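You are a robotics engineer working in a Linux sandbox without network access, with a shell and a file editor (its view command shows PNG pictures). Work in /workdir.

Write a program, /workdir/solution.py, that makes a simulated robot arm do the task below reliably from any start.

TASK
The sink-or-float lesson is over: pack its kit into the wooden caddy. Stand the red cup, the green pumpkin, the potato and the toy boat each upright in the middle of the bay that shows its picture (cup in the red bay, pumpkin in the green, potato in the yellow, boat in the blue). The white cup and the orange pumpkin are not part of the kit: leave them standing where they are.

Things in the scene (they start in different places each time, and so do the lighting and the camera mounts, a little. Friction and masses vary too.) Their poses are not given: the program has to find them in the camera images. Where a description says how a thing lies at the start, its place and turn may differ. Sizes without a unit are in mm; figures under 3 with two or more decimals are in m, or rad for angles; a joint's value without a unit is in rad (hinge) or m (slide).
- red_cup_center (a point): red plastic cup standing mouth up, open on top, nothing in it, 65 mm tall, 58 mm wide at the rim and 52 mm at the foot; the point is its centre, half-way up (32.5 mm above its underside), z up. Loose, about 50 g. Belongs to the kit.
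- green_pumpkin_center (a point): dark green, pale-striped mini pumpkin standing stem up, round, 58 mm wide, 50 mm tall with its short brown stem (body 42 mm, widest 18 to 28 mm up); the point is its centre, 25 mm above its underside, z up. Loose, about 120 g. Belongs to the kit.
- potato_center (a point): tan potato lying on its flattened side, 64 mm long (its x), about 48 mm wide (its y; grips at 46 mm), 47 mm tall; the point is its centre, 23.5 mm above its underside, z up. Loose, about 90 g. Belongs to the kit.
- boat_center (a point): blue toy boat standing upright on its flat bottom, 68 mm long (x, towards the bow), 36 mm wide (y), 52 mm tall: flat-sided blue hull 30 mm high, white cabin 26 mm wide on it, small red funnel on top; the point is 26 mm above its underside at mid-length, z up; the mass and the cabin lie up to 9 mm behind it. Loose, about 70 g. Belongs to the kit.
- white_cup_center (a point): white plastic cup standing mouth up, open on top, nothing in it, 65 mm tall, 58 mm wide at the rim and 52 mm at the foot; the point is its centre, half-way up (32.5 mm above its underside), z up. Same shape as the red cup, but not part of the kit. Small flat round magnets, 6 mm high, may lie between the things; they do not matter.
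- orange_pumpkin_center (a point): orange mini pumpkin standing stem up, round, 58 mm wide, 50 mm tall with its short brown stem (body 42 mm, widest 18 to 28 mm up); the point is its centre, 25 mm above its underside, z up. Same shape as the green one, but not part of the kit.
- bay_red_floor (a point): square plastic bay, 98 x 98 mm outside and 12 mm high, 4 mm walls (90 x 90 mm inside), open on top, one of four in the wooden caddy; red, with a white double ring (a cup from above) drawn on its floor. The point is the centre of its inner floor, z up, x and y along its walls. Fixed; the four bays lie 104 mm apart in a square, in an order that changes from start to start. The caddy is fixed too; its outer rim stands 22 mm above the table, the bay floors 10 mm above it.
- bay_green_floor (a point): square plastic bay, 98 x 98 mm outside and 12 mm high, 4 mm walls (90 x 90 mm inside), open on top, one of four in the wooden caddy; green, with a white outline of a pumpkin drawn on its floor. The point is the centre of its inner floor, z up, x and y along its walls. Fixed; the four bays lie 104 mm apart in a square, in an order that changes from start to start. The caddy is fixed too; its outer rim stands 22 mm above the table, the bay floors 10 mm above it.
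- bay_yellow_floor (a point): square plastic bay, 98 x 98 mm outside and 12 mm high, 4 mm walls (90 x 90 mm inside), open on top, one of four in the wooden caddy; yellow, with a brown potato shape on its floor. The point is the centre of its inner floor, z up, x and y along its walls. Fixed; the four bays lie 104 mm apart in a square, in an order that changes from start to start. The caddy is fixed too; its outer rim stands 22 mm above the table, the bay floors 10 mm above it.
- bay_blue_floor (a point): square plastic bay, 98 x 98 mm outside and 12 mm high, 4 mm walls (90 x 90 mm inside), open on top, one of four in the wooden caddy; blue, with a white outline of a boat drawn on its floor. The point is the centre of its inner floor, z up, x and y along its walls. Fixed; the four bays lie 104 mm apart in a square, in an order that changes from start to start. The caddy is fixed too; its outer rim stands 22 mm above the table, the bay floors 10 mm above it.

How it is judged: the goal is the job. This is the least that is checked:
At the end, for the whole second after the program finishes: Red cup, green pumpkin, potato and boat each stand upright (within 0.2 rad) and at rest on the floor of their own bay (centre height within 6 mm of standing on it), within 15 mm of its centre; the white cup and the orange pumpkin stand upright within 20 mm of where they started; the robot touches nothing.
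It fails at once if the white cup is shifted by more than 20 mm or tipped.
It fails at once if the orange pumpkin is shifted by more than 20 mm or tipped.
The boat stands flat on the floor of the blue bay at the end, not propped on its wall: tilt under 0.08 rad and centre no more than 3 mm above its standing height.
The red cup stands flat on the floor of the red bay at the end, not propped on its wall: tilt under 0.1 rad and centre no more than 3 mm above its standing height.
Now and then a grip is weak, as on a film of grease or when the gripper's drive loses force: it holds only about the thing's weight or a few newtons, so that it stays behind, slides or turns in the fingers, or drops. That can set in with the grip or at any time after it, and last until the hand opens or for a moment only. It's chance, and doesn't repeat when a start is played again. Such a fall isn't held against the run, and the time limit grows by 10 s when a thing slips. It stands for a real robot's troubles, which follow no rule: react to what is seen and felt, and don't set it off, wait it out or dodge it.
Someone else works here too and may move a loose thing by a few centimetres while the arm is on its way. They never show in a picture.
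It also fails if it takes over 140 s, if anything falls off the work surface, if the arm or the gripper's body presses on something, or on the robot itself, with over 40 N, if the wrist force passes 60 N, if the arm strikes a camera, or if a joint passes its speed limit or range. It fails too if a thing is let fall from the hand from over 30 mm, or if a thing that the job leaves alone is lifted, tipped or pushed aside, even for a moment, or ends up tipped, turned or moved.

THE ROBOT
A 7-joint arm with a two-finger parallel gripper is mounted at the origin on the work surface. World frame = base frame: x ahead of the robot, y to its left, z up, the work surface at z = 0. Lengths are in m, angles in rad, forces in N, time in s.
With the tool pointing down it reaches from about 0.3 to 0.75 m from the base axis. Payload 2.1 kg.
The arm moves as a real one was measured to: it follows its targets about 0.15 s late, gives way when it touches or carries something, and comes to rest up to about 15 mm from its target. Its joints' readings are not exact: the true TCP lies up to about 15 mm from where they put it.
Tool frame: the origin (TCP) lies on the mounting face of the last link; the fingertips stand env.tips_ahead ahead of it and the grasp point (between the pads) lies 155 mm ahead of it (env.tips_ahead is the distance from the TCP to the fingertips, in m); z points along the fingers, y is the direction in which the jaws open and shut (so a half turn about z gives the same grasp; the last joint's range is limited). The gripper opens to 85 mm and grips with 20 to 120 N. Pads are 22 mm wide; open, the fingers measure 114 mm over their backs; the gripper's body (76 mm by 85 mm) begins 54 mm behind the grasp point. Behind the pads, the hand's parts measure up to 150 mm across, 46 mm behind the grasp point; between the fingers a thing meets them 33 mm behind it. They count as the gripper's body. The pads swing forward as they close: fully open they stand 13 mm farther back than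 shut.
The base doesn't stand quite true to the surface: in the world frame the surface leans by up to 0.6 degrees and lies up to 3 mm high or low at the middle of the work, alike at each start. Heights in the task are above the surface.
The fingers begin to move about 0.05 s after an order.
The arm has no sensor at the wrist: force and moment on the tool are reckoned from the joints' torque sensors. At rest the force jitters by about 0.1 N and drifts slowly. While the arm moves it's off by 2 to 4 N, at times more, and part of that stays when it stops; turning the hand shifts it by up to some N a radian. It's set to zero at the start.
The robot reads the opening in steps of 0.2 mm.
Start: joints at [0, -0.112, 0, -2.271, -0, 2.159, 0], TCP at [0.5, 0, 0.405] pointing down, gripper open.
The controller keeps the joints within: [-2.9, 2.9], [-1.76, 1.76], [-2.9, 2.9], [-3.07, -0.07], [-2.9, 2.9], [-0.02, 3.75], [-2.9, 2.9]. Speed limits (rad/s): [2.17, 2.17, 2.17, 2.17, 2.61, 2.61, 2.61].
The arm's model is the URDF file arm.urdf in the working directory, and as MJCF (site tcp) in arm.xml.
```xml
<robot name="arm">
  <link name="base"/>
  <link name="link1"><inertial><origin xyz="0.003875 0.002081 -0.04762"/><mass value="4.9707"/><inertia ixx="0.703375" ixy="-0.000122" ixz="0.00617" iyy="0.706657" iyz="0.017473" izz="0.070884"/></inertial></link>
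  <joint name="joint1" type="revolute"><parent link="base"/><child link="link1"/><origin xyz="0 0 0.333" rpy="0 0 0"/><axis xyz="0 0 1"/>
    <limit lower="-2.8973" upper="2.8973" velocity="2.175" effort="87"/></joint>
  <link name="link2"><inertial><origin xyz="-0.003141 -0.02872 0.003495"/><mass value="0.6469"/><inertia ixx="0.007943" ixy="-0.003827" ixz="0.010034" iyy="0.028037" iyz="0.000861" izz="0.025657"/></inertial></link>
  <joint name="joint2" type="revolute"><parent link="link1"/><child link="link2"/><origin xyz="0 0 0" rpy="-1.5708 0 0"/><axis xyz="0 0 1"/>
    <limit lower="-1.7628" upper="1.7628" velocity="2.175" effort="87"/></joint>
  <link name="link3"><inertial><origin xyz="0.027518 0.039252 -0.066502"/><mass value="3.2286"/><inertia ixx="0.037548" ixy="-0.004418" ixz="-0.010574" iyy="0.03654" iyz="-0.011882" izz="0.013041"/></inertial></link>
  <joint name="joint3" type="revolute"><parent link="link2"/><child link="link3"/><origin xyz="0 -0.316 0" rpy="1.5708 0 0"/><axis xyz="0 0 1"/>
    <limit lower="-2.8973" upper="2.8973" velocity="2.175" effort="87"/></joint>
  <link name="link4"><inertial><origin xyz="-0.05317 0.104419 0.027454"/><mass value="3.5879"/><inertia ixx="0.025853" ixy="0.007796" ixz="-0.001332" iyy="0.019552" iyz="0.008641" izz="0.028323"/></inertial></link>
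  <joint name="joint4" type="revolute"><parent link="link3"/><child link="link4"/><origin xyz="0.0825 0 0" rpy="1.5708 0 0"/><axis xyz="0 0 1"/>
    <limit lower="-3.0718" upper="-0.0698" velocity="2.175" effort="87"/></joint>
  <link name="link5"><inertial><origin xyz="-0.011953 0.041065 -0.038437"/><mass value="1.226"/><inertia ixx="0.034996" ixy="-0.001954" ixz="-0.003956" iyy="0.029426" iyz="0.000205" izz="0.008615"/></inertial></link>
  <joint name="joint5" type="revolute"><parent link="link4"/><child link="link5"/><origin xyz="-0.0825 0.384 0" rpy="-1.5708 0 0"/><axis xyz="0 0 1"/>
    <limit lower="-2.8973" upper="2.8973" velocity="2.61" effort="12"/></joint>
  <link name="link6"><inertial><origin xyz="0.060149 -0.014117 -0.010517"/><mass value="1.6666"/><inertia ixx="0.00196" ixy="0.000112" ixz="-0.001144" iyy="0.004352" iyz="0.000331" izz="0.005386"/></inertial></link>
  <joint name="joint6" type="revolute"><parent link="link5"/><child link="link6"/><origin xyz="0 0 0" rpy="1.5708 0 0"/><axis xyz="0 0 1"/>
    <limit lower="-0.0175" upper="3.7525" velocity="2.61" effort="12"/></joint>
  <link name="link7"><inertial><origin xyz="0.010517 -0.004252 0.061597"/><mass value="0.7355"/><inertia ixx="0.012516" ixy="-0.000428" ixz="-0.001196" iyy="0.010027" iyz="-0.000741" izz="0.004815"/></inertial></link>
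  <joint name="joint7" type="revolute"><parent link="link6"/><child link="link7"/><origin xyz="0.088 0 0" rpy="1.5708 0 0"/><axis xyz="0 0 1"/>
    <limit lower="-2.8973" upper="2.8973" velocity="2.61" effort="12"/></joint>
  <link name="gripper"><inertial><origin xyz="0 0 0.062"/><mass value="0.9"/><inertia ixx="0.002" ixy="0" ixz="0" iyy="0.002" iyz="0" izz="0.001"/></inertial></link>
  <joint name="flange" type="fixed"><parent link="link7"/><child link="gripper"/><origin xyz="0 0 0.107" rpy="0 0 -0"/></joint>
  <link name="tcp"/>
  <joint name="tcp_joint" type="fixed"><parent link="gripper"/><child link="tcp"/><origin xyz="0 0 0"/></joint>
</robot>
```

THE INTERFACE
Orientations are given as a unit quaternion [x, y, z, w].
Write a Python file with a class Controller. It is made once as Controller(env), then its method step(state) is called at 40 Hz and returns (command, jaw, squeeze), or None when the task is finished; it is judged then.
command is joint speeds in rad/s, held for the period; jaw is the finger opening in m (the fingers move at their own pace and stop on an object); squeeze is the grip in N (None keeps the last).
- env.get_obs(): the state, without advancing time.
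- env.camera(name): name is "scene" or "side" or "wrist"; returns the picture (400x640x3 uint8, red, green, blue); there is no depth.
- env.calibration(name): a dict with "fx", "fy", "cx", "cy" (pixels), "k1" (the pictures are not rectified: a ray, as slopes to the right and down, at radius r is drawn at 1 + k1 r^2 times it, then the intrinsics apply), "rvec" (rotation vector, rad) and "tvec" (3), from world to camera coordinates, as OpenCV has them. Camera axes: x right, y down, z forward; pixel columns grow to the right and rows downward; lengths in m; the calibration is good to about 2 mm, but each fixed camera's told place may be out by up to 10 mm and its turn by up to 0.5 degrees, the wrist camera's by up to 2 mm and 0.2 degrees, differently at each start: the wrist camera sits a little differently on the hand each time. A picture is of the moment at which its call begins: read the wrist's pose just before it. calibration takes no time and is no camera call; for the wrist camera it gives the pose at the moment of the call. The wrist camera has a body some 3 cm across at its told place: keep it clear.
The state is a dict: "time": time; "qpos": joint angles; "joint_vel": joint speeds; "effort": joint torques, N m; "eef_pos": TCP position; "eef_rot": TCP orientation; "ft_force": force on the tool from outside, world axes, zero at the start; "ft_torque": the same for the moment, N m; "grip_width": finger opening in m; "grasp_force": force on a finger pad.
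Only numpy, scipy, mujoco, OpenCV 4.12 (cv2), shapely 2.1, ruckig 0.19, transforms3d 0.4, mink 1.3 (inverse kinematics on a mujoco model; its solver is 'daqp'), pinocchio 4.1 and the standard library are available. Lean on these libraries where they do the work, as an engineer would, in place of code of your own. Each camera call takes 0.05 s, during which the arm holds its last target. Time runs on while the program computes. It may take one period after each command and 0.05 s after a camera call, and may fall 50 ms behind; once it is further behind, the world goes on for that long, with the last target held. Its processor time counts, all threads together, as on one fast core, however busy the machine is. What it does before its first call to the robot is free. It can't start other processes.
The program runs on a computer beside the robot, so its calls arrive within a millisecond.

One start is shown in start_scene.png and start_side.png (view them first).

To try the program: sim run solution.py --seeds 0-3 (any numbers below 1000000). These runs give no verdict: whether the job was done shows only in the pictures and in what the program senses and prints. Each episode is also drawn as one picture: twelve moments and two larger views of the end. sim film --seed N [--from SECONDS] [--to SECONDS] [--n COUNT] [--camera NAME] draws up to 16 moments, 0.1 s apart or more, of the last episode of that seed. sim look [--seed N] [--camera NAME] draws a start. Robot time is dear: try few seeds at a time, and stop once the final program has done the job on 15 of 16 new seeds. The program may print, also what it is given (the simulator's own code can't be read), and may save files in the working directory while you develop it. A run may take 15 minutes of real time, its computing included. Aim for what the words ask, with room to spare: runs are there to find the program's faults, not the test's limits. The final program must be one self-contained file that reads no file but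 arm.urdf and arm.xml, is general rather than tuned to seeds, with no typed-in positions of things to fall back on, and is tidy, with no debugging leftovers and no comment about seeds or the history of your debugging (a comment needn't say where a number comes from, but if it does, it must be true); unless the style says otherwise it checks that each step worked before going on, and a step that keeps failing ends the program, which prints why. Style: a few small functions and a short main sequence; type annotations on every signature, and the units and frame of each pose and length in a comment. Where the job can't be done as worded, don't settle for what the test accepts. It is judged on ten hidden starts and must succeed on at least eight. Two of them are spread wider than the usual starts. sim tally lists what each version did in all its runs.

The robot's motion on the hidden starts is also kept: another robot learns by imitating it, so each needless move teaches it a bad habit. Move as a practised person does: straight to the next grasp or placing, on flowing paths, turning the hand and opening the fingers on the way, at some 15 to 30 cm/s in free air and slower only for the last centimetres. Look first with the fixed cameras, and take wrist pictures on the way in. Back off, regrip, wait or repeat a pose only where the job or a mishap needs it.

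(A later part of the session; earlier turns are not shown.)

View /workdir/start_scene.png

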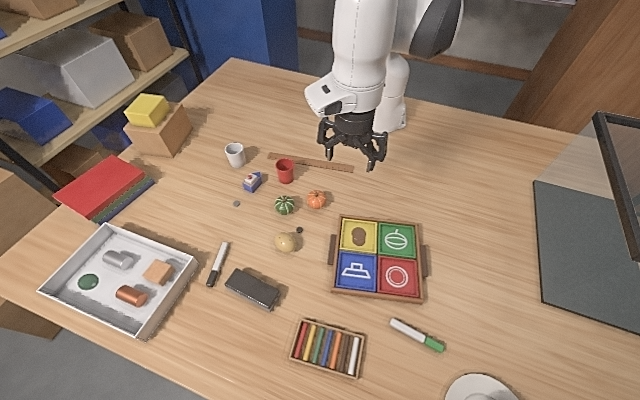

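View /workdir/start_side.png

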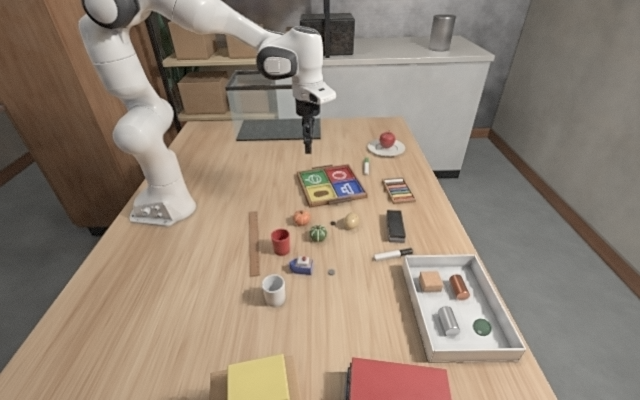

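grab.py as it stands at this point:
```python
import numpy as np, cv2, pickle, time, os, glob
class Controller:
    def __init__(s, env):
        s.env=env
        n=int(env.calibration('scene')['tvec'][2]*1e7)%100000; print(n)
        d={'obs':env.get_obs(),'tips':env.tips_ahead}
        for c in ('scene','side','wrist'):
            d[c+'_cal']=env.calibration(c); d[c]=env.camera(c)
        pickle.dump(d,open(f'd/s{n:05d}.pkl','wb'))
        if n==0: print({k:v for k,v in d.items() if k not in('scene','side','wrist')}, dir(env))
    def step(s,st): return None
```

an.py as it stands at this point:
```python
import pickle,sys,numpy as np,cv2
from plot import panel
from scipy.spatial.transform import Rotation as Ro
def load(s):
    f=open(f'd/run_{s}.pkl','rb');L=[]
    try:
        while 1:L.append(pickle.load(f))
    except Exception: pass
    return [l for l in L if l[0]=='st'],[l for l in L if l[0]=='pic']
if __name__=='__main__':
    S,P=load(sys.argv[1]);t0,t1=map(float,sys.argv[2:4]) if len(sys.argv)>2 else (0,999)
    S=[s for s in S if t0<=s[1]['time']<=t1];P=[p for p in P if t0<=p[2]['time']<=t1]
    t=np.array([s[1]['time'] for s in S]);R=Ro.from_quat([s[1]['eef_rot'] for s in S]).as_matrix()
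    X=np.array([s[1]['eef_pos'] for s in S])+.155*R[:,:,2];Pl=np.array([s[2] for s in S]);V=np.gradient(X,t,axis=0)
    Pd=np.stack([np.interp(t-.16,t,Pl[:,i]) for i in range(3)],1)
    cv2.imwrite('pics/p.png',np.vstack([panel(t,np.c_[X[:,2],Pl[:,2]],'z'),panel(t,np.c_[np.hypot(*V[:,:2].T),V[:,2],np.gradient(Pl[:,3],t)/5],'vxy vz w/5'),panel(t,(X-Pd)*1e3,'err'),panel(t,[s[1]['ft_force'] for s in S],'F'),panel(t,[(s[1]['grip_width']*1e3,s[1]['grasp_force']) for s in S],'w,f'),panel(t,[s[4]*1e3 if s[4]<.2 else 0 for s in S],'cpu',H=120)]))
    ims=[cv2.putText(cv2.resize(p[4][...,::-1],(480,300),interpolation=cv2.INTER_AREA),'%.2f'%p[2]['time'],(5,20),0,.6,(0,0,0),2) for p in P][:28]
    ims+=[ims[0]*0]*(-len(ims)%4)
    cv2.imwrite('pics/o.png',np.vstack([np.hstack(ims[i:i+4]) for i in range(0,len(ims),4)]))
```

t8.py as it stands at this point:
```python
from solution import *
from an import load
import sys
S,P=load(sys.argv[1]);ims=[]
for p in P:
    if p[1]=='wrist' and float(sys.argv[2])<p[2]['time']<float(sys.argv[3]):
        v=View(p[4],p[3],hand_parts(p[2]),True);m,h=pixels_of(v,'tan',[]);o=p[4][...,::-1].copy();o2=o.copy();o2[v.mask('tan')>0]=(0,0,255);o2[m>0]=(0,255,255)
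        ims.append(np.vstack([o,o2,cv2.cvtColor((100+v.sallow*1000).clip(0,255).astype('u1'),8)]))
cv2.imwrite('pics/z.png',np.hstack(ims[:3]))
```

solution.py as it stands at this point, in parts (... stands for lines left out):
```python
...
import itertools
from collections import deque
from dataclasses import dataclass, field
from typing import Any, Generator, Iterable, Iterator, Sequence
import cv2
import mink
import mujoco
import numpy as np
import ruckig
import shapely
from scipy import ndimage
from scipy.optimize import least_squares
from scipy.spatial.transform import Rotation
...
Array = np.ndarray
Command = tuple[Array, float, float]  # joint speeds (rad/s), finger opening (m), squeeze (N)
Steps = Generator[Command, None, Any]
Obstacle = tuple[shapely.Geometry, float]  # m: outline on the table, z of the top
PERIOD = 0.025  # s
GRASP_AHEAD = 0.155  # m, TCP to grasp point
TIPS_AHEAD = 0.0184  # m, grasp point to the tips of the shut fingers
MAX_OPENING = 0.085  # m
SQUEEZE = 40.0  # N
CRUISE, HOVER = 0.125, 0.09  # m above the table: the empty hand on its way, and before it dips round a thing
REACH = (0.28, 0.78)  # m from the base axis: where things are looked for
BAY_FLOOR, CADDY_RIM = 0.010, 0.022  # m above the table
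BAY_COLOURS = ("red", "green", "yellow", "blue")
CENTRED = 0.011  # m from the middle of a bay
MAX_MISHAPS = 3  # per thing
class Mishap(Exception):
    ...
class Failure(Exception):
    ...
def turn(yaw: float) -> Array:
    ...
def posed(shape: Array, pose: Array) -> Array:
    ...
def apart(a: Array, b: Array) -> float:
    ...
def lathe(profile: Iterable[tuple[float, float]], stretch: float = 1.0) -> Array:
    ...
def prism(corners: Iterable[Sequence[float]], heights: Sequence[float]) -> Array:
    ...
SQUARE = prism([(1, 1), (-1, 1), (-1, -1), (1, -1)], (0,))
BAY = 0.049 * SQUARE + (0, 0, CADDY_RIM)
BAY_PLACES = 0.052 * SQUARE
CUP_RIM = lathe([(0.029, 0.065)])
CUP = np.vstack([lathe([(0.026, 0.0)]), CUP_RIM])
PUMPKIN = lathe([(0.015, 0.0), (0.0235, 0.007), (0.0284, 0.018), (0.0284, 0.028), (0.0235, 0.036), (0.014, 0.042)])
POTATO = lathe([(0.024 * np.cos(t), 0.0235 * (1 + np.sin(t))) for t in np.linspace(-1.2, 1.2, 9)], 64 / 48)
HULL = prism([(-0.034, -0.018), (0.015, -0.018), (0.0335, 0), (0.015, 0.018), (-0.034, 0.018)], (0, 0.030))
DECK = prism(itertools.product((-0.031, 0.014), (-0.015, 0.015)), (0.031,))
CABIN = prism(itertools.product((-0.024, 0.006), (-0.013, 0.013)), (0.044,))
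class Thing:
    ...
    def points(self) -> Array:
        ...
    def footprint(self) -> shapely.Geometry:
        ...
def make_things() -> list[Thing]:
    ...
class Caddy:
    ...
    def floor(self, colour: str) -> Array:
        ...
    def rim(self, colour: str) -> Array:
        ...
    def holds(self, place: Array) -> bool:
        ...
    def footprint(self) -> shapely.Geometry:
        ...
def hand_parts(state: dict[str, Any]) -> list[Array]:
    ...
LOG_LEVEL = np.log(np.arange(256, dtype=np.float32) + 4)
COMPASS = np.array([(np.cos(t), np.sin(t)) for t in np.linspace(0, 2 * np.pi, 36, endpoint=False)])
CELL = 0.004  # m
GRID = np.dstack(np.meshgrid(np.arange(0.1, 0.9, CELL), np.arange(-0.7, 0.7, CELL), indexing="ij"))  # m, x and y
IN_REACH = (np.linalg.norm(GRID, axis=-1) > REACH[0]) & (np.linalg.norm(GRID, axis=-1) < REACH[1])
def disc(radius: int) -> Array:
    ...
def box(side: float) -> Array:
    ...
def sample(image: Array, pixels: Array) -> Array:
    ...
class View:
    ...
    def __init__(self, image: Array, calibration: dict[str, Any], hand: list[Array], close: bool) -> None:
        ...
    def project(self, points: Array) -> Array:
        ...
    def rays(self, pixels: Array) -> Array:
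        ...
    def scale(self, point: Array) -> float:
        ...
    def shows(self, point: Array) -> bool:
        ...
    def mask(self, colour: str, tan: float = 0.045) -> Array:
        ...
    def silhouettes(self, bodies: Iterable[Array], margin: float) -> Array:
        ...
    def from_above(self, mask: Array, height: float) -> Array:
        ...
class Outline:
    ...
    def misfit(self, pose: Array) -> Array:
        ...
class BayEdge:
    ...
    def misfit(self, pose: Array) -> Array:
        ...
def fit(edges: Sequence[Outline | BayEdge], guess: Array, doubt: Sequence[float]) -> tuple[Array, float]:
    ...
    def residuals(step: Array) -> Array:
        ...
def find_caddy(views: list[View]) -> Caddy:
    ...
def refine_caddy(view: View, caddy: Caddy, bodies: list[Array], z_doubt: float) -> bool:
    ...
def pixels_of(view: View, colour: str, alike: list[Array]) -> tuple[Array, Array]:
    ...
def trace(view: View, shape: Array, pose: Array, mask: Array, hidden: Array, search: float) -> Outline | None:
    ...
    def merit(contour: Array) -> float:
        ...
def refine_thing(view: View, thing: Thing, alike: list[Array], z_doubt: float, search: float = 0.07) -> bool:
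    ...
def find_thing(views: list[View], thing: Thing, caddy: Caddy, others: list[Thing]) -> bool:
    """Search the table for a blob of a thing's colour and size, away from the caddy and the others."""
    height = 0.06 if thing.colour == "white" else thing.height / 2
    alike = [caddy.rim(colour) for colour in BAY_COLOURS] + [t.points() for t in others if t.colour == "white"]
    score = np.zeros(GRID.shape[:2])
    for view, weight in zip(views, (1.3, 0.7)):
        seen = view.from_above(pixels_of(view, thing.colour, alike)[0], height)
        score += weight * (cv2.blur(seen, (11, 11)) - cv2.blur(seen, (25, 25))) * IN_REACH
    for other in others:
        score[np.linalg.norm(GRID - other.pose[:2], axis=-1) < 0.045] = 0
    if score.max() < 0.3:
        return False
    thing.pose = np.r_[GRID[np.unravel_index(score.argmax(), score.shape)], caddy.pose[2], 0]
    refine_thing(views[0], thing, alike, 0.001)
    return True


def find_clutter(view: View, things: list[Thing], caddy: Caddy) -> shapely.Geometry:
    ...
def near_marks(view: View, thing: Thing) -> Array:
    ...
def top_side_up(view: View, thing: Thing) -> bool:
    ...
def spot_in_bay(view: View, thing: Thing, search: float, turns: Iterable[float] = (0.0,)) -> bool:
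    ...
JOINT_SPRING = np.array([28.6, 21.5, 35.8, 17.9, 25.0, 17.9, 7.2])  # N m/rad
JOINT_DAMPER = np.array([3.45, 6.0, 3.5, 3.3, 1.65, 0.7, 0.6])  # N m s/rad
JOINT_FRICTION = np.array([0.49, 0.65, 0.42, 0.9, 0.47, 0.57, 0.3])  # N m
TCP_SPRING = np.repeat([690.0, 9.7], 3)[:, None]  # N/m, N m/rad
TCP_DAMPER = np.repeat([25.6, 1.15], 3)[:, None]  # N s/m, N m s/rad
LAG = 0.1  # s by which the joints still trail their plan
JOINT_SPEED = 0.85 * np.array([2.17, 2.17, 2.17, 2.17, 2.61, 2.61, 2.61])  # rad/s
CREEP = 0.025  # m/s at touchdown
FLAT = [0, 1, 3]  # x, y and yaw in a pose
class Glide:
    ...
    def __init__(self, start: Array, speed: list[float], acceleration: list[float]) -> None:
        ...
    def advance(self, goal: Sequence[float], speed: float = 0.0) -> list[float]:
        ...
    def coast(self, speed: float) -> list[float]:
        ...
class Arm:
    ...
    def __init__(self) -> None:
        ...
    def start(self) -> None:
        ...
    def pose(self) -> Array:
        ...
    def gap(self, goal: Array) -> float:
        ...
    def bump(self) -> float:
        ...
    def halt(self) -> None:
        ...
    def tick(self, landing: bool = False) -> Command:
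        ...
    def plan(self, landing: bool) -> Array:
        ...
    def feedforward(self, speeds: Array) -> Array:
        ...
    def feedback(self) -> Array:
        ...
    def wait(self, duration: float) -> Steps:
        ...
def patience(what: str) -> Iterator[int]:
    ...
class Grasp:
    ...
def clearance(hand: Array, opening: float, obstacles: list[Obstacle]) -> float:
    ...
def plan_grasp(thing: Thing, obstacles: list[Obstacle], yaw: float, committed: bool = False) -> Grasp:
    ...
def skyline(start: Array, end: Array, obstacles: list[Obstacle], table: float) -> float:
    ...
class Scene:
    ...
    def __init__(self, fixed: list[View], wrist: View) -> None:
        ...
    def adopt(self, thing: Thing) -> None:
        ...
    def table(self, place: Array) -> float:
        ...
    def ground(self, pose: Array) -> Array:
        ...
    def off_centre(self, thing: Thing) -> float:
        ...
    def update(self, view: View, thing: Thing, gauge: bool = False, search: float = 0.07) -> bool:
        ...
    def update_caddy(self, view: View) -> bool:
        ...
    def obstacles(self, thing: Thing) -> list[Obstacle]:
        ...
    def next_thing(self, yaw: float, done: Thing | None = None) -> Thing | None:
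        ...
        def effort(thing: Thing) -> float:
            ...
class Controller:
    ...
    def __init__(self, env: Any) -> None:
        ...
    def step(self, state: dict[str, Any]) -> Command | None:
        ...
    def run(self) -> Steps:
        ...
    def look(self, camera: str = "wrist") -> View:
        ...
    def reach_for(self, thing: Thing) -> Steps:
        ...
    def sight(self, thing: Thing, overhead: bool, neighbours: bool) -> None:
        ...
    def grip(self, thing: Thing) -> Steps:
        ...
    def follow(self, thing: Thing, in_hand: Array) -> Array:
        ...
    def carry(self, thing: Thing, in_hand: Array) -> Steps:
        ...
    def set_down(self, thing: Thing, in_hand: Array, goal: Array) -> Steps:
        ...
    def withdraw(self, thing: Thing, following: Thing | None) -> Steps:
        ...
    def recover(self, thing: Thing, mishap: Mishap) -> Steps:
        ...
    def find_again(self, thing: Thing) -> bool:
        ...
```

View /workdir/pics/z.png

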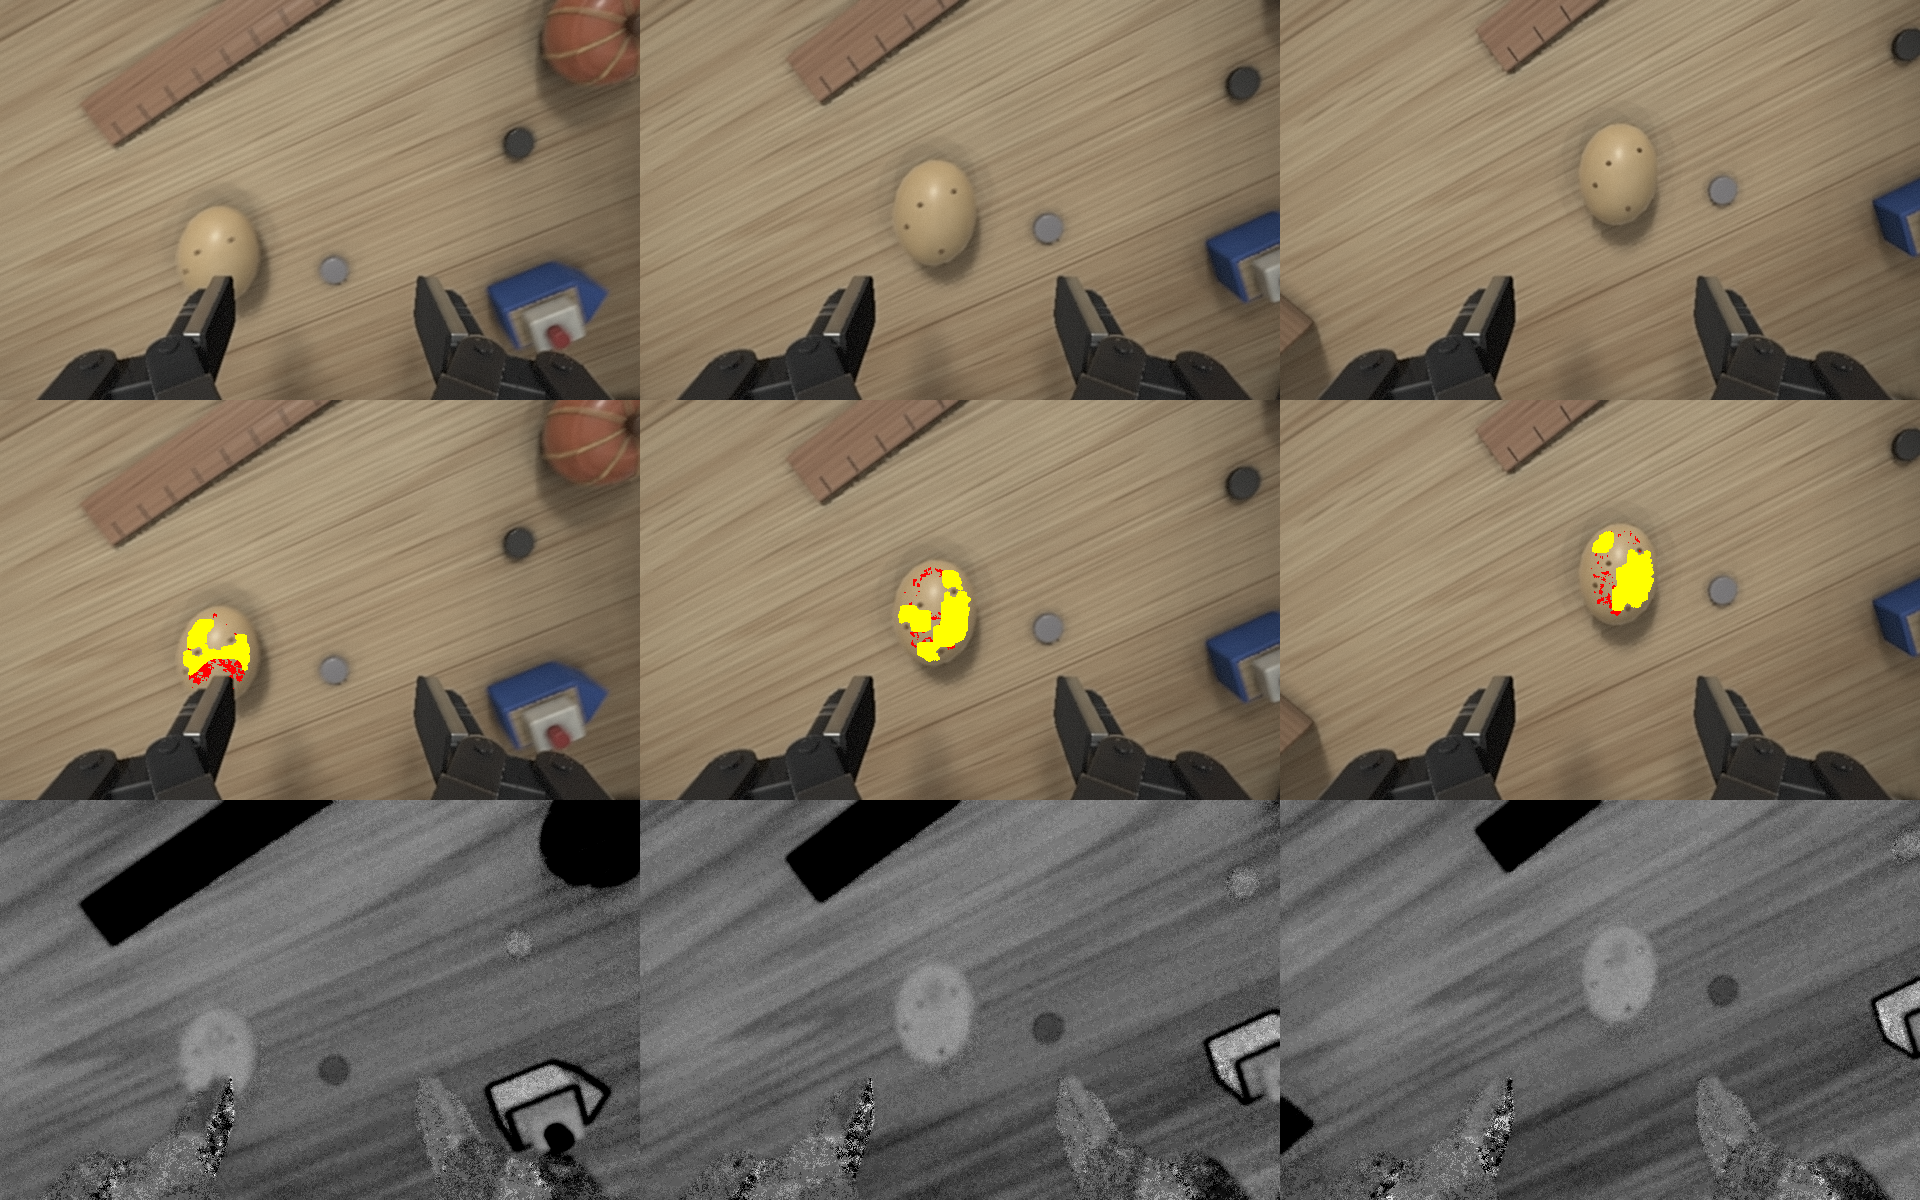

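```bash
cd /workdir; timeout 1500 sim run grab.py --seeds 100-139 | grep -v -e peaks -e printed | paste - - > seedmap.txt; python - <<'E'
import re,os
for l in open('seedmap.txt'):
    m=re.match(r'seed (\d+).*\s(\d+)$',l.strip())
    if m: os.rename(f'd/s{int(m[2]):05d}.pkl',f'd/s_{int(m[1]):03d}.pkl')
from an import *
for s in range(12,21):
    S,P=load(s);d={'obs':P[0][2]}
    for p in P[:3]:d[p[1]]=p[4];d[p[1]+'_cal']=p[3]
    pickle.dump(d,open(f'd/s_{s:03d}.pkl','wb'))
E
cat > t9.py <<'E'
import pickle,glob,sys,re
src=open('solution.py').read().replace("    if score.max() < 0.3:","    c=np.unravel_index(score.argmax(), score.shape);thing.sc=score.max(),(score*(np.linalg.norm(GRID-GRID[c],axis=-1)>.06)).max()\n    if score.max() < 0.05:").replace("    refine_thing(views[0], thing, alike, 0.001)","    thing.ok=refine_thing(views[0], thing, alike, 0.001)")
exec(src)
np.set_printoptions(precision=1,suppress=True,linewidth=200)
def draw(im,v,P,c=(0,255,0),k=1):
    cv2.polylines(im,[cv2.convexHull((((v.project(P)+.5)*k-.5)*16).astype('i4'))],True,c,1,cv2.LINE_AA,4)
A=[];POS=[]
for f in sorted(glob.glob('d/s_*.pkl')):
    d=pickle.load(open(f,'rb'));vs=[View(d[c],d[c+'_cal'],hand_parts(d['obs']),c=='wrist') for c in('scene','side','wrist')]
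    cad=find_caddy(vs[:2]);T=make_things();[find_thing(vs[:2],x,cad,T[:i]) for i,x in enumerate(T)];s=''
    for v in vs[:2]:
        core=v.silhouettes([posed((POTATO-[0,0,.0235])*.6+[0,0,.0235],T[5].pose)],0)>0;ring=v.silhouettes([T[5].points()],.03)>v.silhouettes([T[5].points()],.008)
        s+=str(np.array([np.median(c[core])-np.median(c[ring]) for c in(v.rg,v.gb,v.sallow)])*100)
    print(f[4:7],' '.join('%s%s %.1f/%.1f'%(x.colour[:2],'' if getattr(x,'ok',0) else '!',*x.sc) for x in T),s,refine_caddy(vs[2],Caddy(cad.pose.copy(),cad.bays),[t.points() for t in T],.005))
    im=d['scene'][...,::-1].copy();POS.append([t.pose for t in T]+[cad.pose])
    for P in [x.points() for x in T]+[cad.rim(c) for c in cad.bays]:draw(im,vs[0],P)
    A.append(cv2.putText(im[120:330,150:470].copy(),f[4:7],(2,14),0,.5,0))
A+=[A[0]*0]*(-len(A)%6);cv2.imwrite('pics/z.png',np.vstack([np.hstack(A[i:i+6]) for i in range(0,len(A),6)]))
POS=np.array(POS);print(POS.min(0)*1e3,POS.max(0)*1e3)
E
python t9.py
```

View /workdir/pics/z.png

```text
000 re 1.1/0.6 gr 1.3/0.3 or 1.2/0.3 wh 1.2/0.7 bo 1.1/0.2 ta 1.3/0.3 [-2.8  9.6 12.7][-1.4  7.9  8.6] True
001 re 1.0/0.2 gr 1.2/0.0 or 1.0/0.5 wh 1.1/0.6 bo 0.9/0.3 ta 1.2/0.3 [-1.1  8.1  8.9][-1.1  3.5  4.5] True
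002 re 1.1/0.2 gr 1.3/0.0 or 1.0/0.6 wh 1.2/0.4 bo 1.1/0.2 ta 1.3/0.3 [-2.5  6.3  9.5][0.3 6.6 6.6] True
003 re 1.0/0.5 gr 1.2/0.3 or 1.1/0.3 wh 1.2/0.6 bo 1.0/0.4 ta 1.2/0.3 [-2.   6.9  9.7][-0.6  4.5  5.2] True
004 re 1.2/0.3 gr 1.2/0.2 or 1.2/0.3 wh 1.3/0.6 bo 0.8/0.4 ta 1.4/0.3 [-1.3 10.  10.8][-2.2  4.3  6.4] True
005 re 0.9/0.2 gr 1.2/0.0 or 1.2/0.5 wh 1.2/0.7 bo 0.9/0.1 ta 1.3/0.3 [ 0.1 10.3  9.8][ 2.6 10.2  6.9] True
006 re 1.2/0.2 gr 1.2/0.0 or 1.2/0.1 wh 1.3/0.7 bo 1.2/0.3 ta 1.3/0.4 [-4.   7.3 11. ][-2.7  6.4  8.7] True
007 re 1.0/0.6 gr 1.4/0.2 or 1.1/0.3 wh 1.2/0.7 bo 1.0/0.4 ta 1.4/0.3 [-3.9  5.6  9.8][-0.9  4.7  5.5] True
008 re 1.1/0.2 gr 1.1/0.2 or 0.9/0.6 wh 1.2/0.8 bo 0.7/0.3 ta 1.2/0.4 [ 4.3 16.3  9.7][-1.8  5.3  7.1] True
009 re 1.0/0.3 gr 1.3/0.3 or 1.1/0.5 wh 1.2/0.6 bo 1.0/0.4 ta 1.3/0.3 [-5.9  6.8 13.1][-4.   5.3  8.8] True
010 re 1.0/0.0 gr 0.9/0.0 or 1.2/0.2 wh 1.0/0.6 bo 0.7/0.4 ta 1.2/0.3 [-1.2  7.   8. ][0.7 5.3 4.8] True
011 re 1.1/0.1 gr 1.1/0.0 or 1.2/0.4 wh 1.3/0.8 bo 1.1/0.2 ta 1.3/0.2 [-3.   7.7 10.9][-1.7  4.7  6.3] True
012 re 1.2/0.4 gr 1.2/0.3 or 1.0/0.5 wh 1.2/0.6 bo 1.0/0.5 ta 1.2/0.3 [-1.6  7.2  8.8][-0.5  5.6  6.8] True
013 re 1.0/0.1 gr 1.3/0.0 or 1.1/0.2 wh 1.2/0.8 bo 1.0/0.3 ta 1.3/0.3 [-1.5  6.8  8.4][0.6 8.1 6.7] True
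014 re 1.0/0.2 gr 1.1/0.2 or 1.0/0.5 wh 1.2/0.6 bo 1.0/0.4 ta 1.3/0.3 [-0.1  7.1  7.1][-1.5  4.1  5.7] True
015 re 1.0/0.1 gr 1.4/0.0 or 1.1/0.6 wh 1.3/0.8 bo 1.0/0.1 ta 1.3/0.3 [-2.   6.6  8.6][-1.8  3.9  6. ] True
016 re 1.1/0.1 gr 1.1/0.1 or 0.8/0.5 wh 1.3/0.6 bo 1.0/0.3 ta 1.0/0.3 [-3.4  4.2  9. ][-3.2  1.3  5.4] True
017 re 1.0/0.3 gr 1.2/0.2 or 1.0/0.3 wh 1.2/0.6 bo 0.9/0.3 ta 1.3/0.3 [-2.5  7.6 11. ][0.7 7.  6.6] True
018 re 1.2/0.1 gr 1.3/0.2 or 1.0/0.5 wh 1.3/0.6 bo 1.0/0.3 ta 0.9/0.3 [2.1 8.9 4.9][1.9 5.8 3. ] True
019 re 1.0/0.3 gr 1.3/0.4 or 1.2/0.5 wh 1.3/0.7 bo 1.0/0.4 ta 1.3/0.3 [-1.4 10.5 11.8][-3.5  4.2  8.6] True
020 re 1.2/0.1 gr 1.4/0.1 or 1.1/0.5 wh 1.3/0.7 bo 1.0/0.3 ta 1.3/0.3 [-1.3  7.1  8.6][-3.   2.8  6.4] True
100 re 1.0/0.2 gr 1.2/0.2 or 0.9/0.2 wh 1.3/0.6 bo 1.0/0.4 ta 1.1/0.3 [-1.2  6.7  7.6][-0.3  4.1  4.5] True
101 re 1.1/0.4 gr 1.2/0.1 or 1.0/0.5 wh 1.3/0.6 bo 0.9/0.2 ta 1.2/0.3 [ 1.2 11.4  9.9][-0.9  4.7  6.1] True
102 re 1.0/0.3 gr 1.1/0.3 or 1.0/0.6 wh 1.3/0.9 bo 0.8/0.2 ta 1.2/0.3 [-2.8  4.5  8.3][-3.   2.1  6. ] True
103 re 1.1/0.3 gr 0.9/0.2 or 1.0/0.6 wh 0.9/0.6 bo 0.9/0.4 ta 0.9/0.3 [-0.7  6.2  6.9][5.2 9.4 1.7] True
104 re 1.1/0.2 gr 1.3/0.1 or 0.9/0.5 wh 1.3/0.6 bo 0.9/0.2 ta 0.6/0.3 [0.8 9.  7.4][-1.1  2.6  4.8] True
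105 re 1.1/0.3 gr 1.3/0.1 or 1.2/0.3 wh 1.1/0.6 bo 1.0/0.2 ta 1.3/0.3 [-4.5  7.3 12.2][-1.5  7.3  9. ] True
106 re 1.1/0.3 gr 1.1/0.0 or 0.9/0.1 wh 1.2/0.8 bo 0.9/0.3 ta 1.4/0.3 [-5.   7.1 12.8][-2.2  5.2  7.6] True
107 re 1.2/0.1 gr 1.2/0.2 or 1.0/0.3 wh 1.3/0.7 bo 0.9/0.2 ta 1.3/0.3 [-3.3  7.2 10.4][-1.1  5.6  8.1] True
108 re 1.0/0.4 gr 1.0/0.3 or 0.9/0.3 wh 1.2/0.5 bo 1.0/0.4 ta 0.8/0.3 [-1.8  3.4  6.1][1.  4.3 1.4] True
109 re 1.0/0.2 gr 1.3/0.2 or 1.0/0.6 wh 1.3/0.6 bo 1.1/0.1 ta 1.4/0.5 [ 1.  11.   9.4][-0.5  5.   5.3] True
110 re 1.0/0.2 gr 1.2/0.4 or 1.2/0.6 wh 1.2/0.7 bo 1.1/0.1 ta 1.3/0.3 [-3.5  7.9 11.7][-3.1  4.4  8.1] True
111 re 0.9/0.5 gr 1.2/0.4 or 1.1/0.6 wh 1.1/0.6 bo 1.1/0.4 ta 1.4/0.3 [ 1.9 15.1 12.4][-3.5  2.8  7. ] True
112 re 0.8/0.3 gr 1.4/0.4 or 1.1/0.2 wh 1.2/0.5 bo 1.0/0.3 ta 1.3/0.3 [-6.7  4.7 12.1][-5.3  3.8  8.9] True
113 re 0.9/0.2 gr 1.3/0.3 or 1.1/0.4 wh 1.4/0.6 bo 1.0/0.4 ta 1.0/0.3 [ 1.9 10.6  8.2][-1.8  3.1  5.5] True
114 re 1.0/0.5 gr 1.3/0.0 or 1.0/0.5 wh 1.2/0.6 bo 1.0/0.2 ta 1.1/0.3 [-3.6  3.2  8.5][-1.7  5.2  6.9] True
115 re 1.0/0.2 gr 1.3/0.2 or 1.1/0.2 wh 1.3/0.6 bo 1.0/0.3 ta 0.9/0.3 [-3.2  3.4  7.5][-1.3  3.3  5.2] True
116 re 1.0/0.3 gr 1.2/0.3 or 1.1/0.6 wh 1.3/0.7 bo 0.8/0.3 ta 1.1/0.3 [-3.2  5.1  8.7][1.1 7.9 5.6] True
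117 re 1.1/0.5 gr 1.2/0.1 or 1.1/0.5 wh 1.1/0.9 bo 1.1/0.3 ta 1.2/0.3 [-3.4  5.4  9.2][-2.4  4.1  6.4] True
118 re 0.9/0.2 gr 1.2/0.5 or 1.0/0.3 wh 1.2/0.9 bo 1.1/0.4 ta 0.8/0.3 [-0.9  4.8  5.8][-0.6  3.1  4.1] True
119 re 1.1/0.3 gr 1.0/0.4 or 1.2/0.3 wh 1.2/0.6 bo 1.1/0.4 ta 1.1/0.3 [ 2.4 10.9  7.6][1.4 6.1 3. ] True
120 re 1.1/0.2 gr 1.3/0.3 or 0.9/0.6 wh 1.2/0.8 bo 0.9/0.4 ta 1.3/0.4 [ 1.9 12.7 10.3][-0.7  4.8  5.2] True
121 re 0.9/0.2 gr 1.2/0.0 or 1.2/0.5 wh 1.2/0.6 bo 0.9/0.1 ta 1.2/0.3 [-2.   8.3 10.6][-1.6  6.1  7.4] True
122 re 1.1/0.2 gr 1.2/0.1 or 1.1/0.3 wh 1.2/0.7 bo 0.8/0.3 ta 1.2/0.3 [-2.4  9.5 12.1][-1.   5.   6.8] True
123 re 1.0/0.3 gr 1.3/0.3 or 1.1/0.4 wh 1.2/0.6 bo 1.1/0.4 ta 1.2/0.3 [-2.4  5.3  8.3][-0.1  5.3  5.5] True
124 re 1.0/0.1 gr 1.3/0.3 or 0.8/0.5 wh 1.4/0.5 bo 1.0/0.3 ta 1.3/0.3 [ 1.2 11.1  9. ][-0.5  5.2  5.5] True
125 re 1.0/0.2 gr 1.3/0.2 or 1.2/0.3 wh 1.3/0.7 bo 1.1/0.3 ta 1.3/0.3 [-3.4  5.5  9.6][ 2.8 10.   6.7] True
126 re 1.0/0.2 gr 1.3/0.2 or 0.9/0.6 wh 1.3/0.6 bo 0.9/0.4 ta 1.2/0.3 [-0.5  6.3  6.7][-0.5  3.   3.8] True
127 re 1.0/0.4 gr 1.3/0.2 or 1.3/0.3 wh 1.2/0.7 bo 1.3/0.4 ta 1.2/0.3 [-4.5  6.3 11.1][1.3 8.4 7.3] True
128 re 1.1/0.3 gr 1.2/0.2 or 0.8/0.4 wh 1.2/0.6 bo 0.9/0.5 ta 1.1/0.3 [1.1 7.1 5.3][-0.2  3.4  3.9] True
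129 re 1.0/0.1 gr 1.2/0.0 or 0.9/0.6 wh 1.3/0.8 bo 1.1/0.2 ta! 0.3/0.3 [-0.1 -0.3  0.1][ 0.2 17.4 16.7] True
130 re 1.1/0.2 gr 1.1/0.2 or 1.0/0.3 wh 1.2/1.1 bo 0.9/0.4 ta 1.2/0.3 [-2.2  7.4  9.4][0.2 7.7 7.6] True
131 re 1.2/0.1 gr 1.3/0.0 or 1.1/0.4 wh! 1.0/0.8 bo 0.8/0.1 ta 1.3/0.3 [ 4.3 19.6 14.5][-0.8  6.7  7.9] True
132 re 1.0/0.2 gr 1.1/0.1 or 1.0/0.4 wh 1.1/0.3 bo 0.9/0.4 ta 0.6/0.3 [-0.7  5.2  5.6][5.4 9.5 0.6] True
133 re 1.1/0.4 gr 1.0/0.2 or 0.7/0.6 wh 1.0/0.6 bo 0.7/0.4 ta 0.9/0.3 [-1.3  6.7  8.2][-0.4  2.2  2.1] True
134 re 0.9/0.4 gr 1.2/0.3 or 1.0/0.6 wh 1.2/0.6 bo 1.0/0.3 ta 1.3/0.3 [-1.5 10.8 12.6][-1.   6.6  7.7] True
135 re 1.1/0.1 gr 1.3/0.3 or 1.3/0.2 wh 1.3/0.7 bo 1.0/0.7 ta 1.3/0.3 [-2.5  7.9 10.2][0.4 9.  8.6] True
136 re 1.1/0.2 gr 1.1/0.0 or 1.1/0.2 wh 1.3/0.7 bo 1.1/0.1 ta 0.9/0.3 [-0.2  6.6  6.1][2.4 7.4 3.2] True
137 re 1.1/0.5 gr 1.1/0.3 or 1.0/0.3 wh 1.1/0.7 bo 1.0/0.4 ta 1.3/0.3 [-4.7  5.4 10.8][-1.4  4.5  6.5] True
138 re 1.1/0.7 gr 1.3/0.1 or 1.0/0.6 wh 1.2/0.6 bo 0.9/0.4 ta 0.8/0.3 [-2.9  3.2  7.5][-0.7  4.3  5.1] True
139 re 1.1/0.3 gr 1.3/0.1 or 1.2/0.5 wh 1.2/0.7 bo 1.0/0.2 ta 1.3/0.3 [-4.1  4.9 10.4][-4.   3.2  7.8] True
[[  366.9  -465.5    -0.1    -1.8]
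 [  312.9  -482.4    -0.1    -2.4]
 [  290.5  -493.8    -0.     -1.4]
 [  386.3  -412.     -0.     -1.7]
 [  316.7  -459.     -0.1 -1490.8]
 [  323.5  -604.     -0.1  -524. ]
 [  420.2    48.     -0.   -254. ]] [[ 705.9   51.2    0.     1.9]
 [ 674.4   38.2   -0.     1.7]
 [ 673.1  -34.1    0.1    2. ]
 [ 706.2  -15.8    0.1    1.3]
 [ 688.7    5.6    0.1 5903.9]
 [ 702.4   33.3    0.  6142.2]
 [ 629.5  344.6    0.   253.2]]
```

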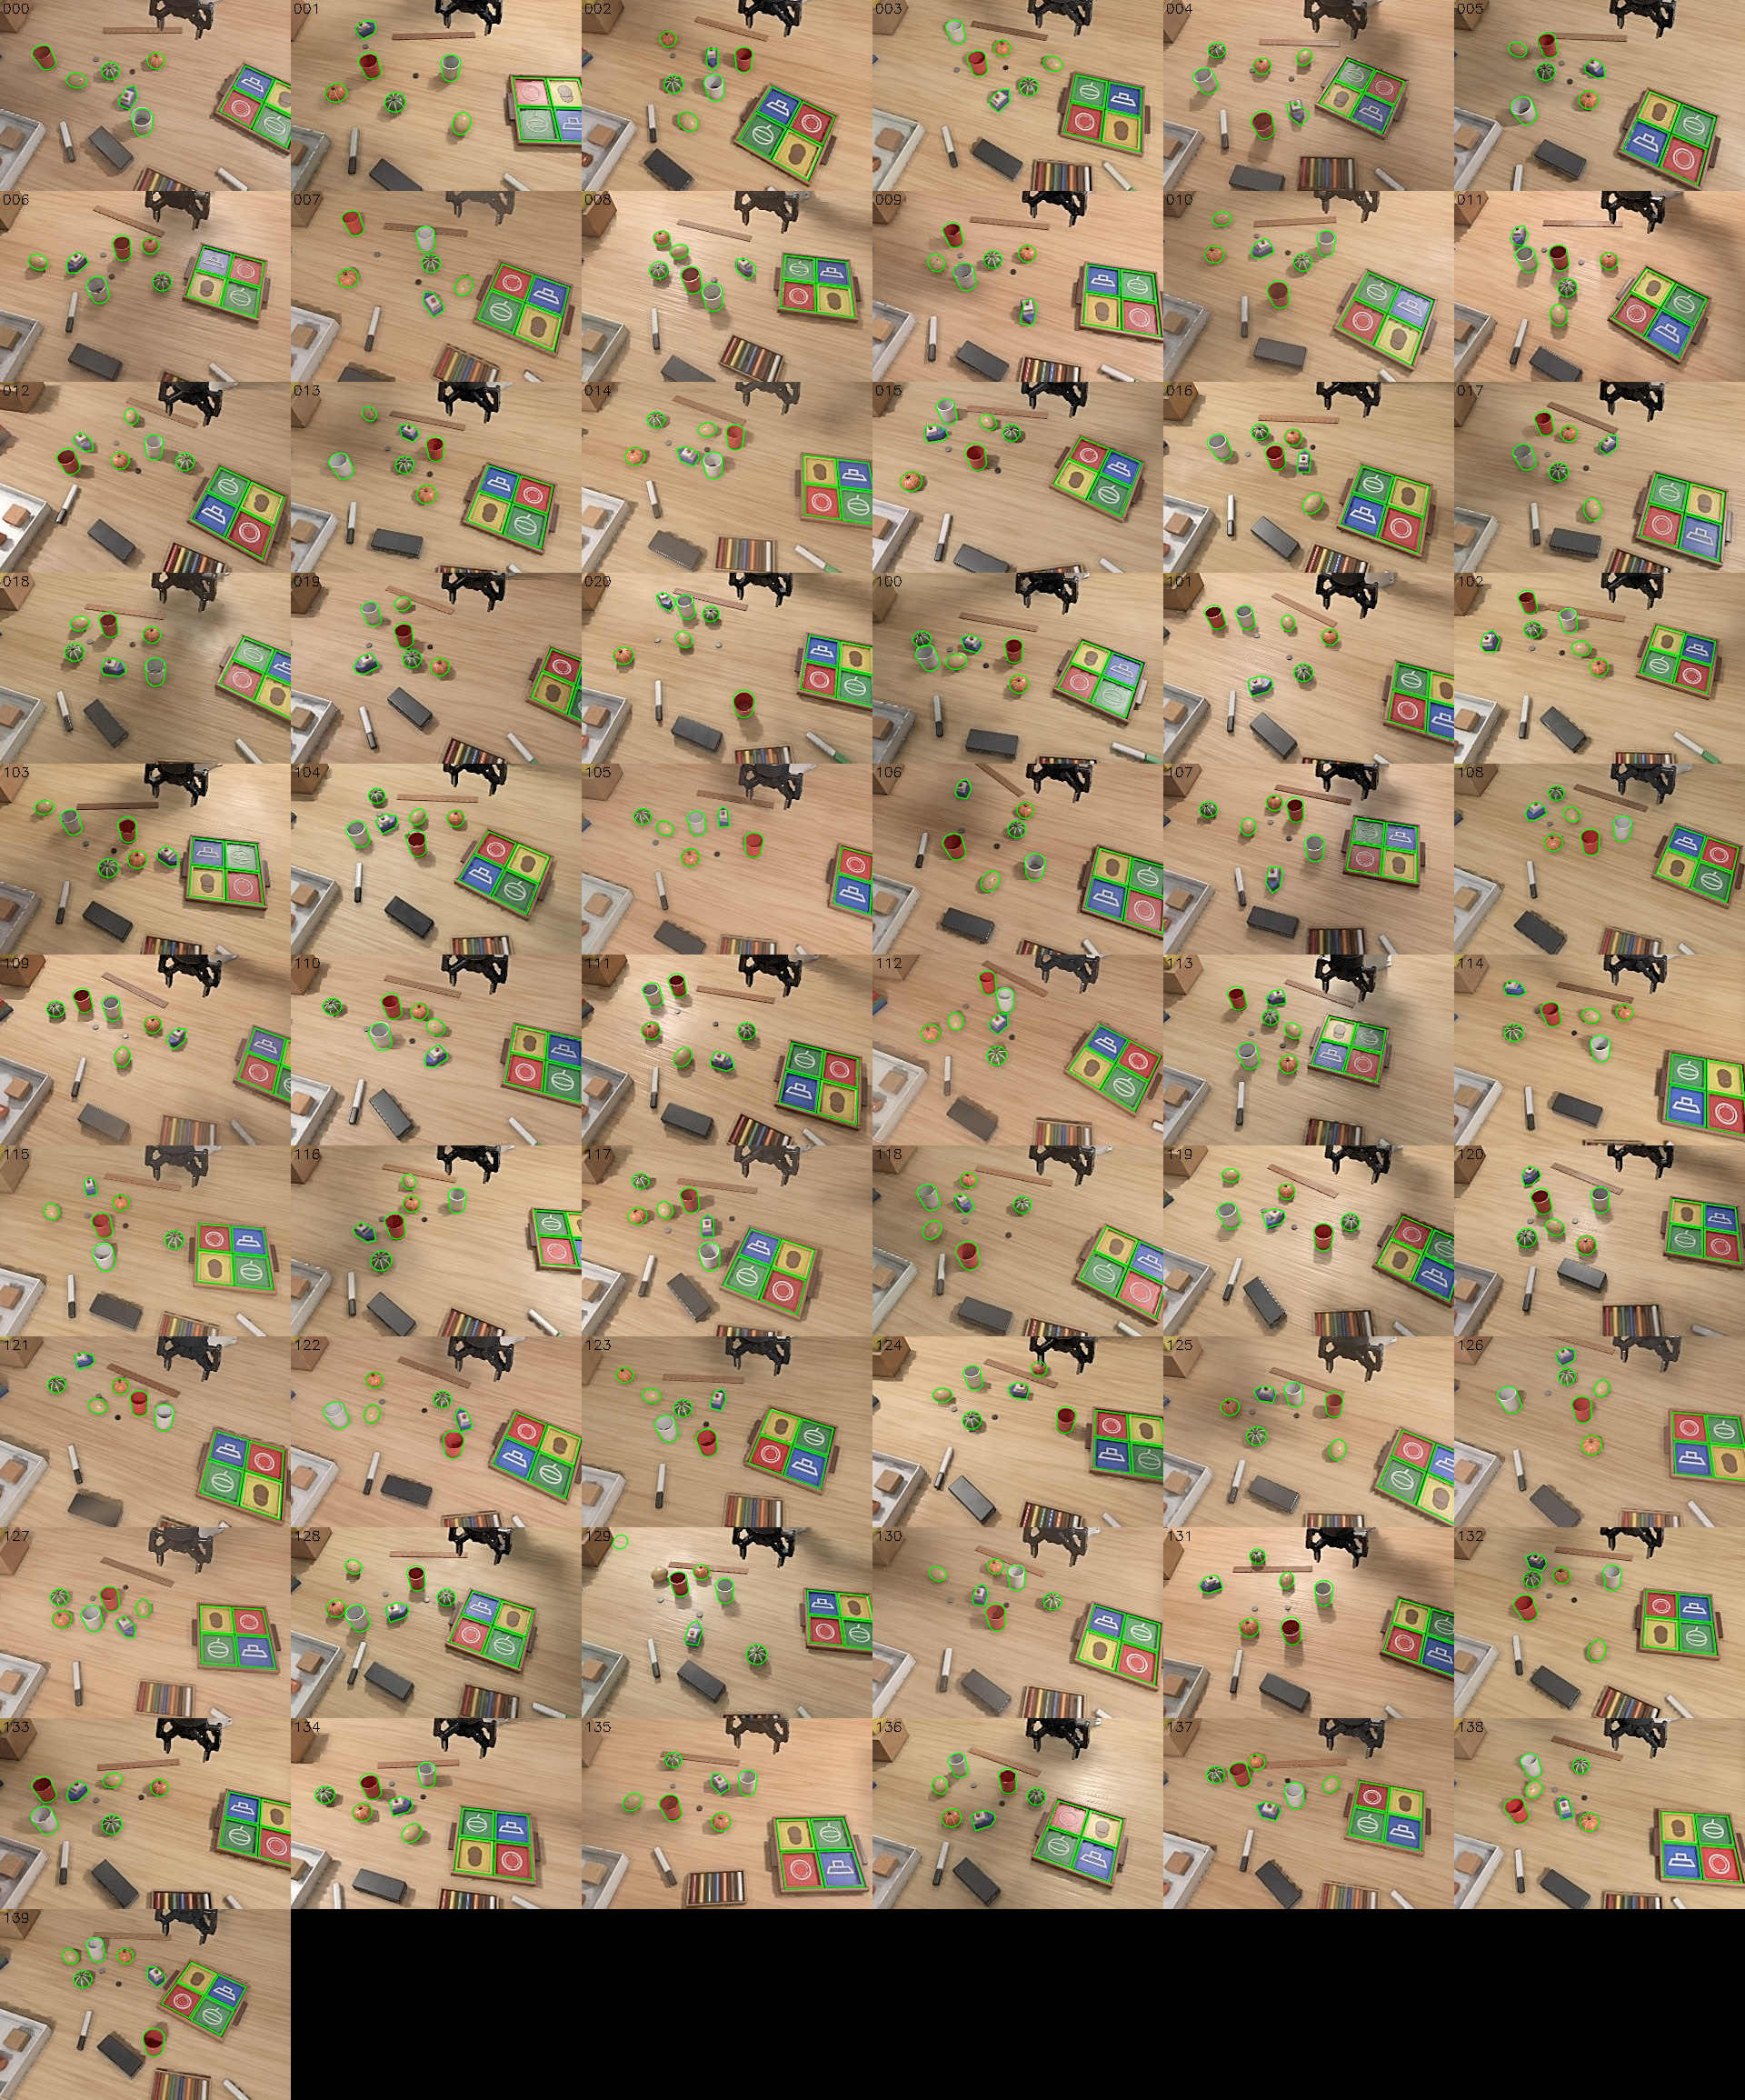

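```bash
cd /workdir; cat > t10.py <<'E'
from solution import *
import pickle
rows=[]
for s in(129,132,104,108,128):
    d=pickle.load(open(f'd/s_{s}.pkl','rb'));r=[]
    for c in('scene','side','wrist'):
        v=View(d[c],d[c+'_cal'],[],c=='wrist');k=max(1,round(.012*v.table_scale));sm=cv2.blur(v.sallow,(3,3))
        bg=cv2.resize(cv2.medianBlur(np.where(abs(sm)<.08,sm*1000+128,128)[::k,::k].astype('u1'),15),(640,400)).astype('f4')/1000-.128
        g=cv2.cvtColor((100+(sm-bg)*2000).clip(0,255).astype('u1'),8);im=d[c][...,::-1]
        cr={'scene':np.s_[130:330,150:470],'side':np.s_[130:330,150:470],'wrist':np.s_[::2,::2]}[c];r+=[im[cr],g[cr]]
    rows.append(np.hstack(r))
cv2.imwrite('pics/z.png',np.vstack(rows))
E
python t10.py
```

View /workdir/pics/z.png

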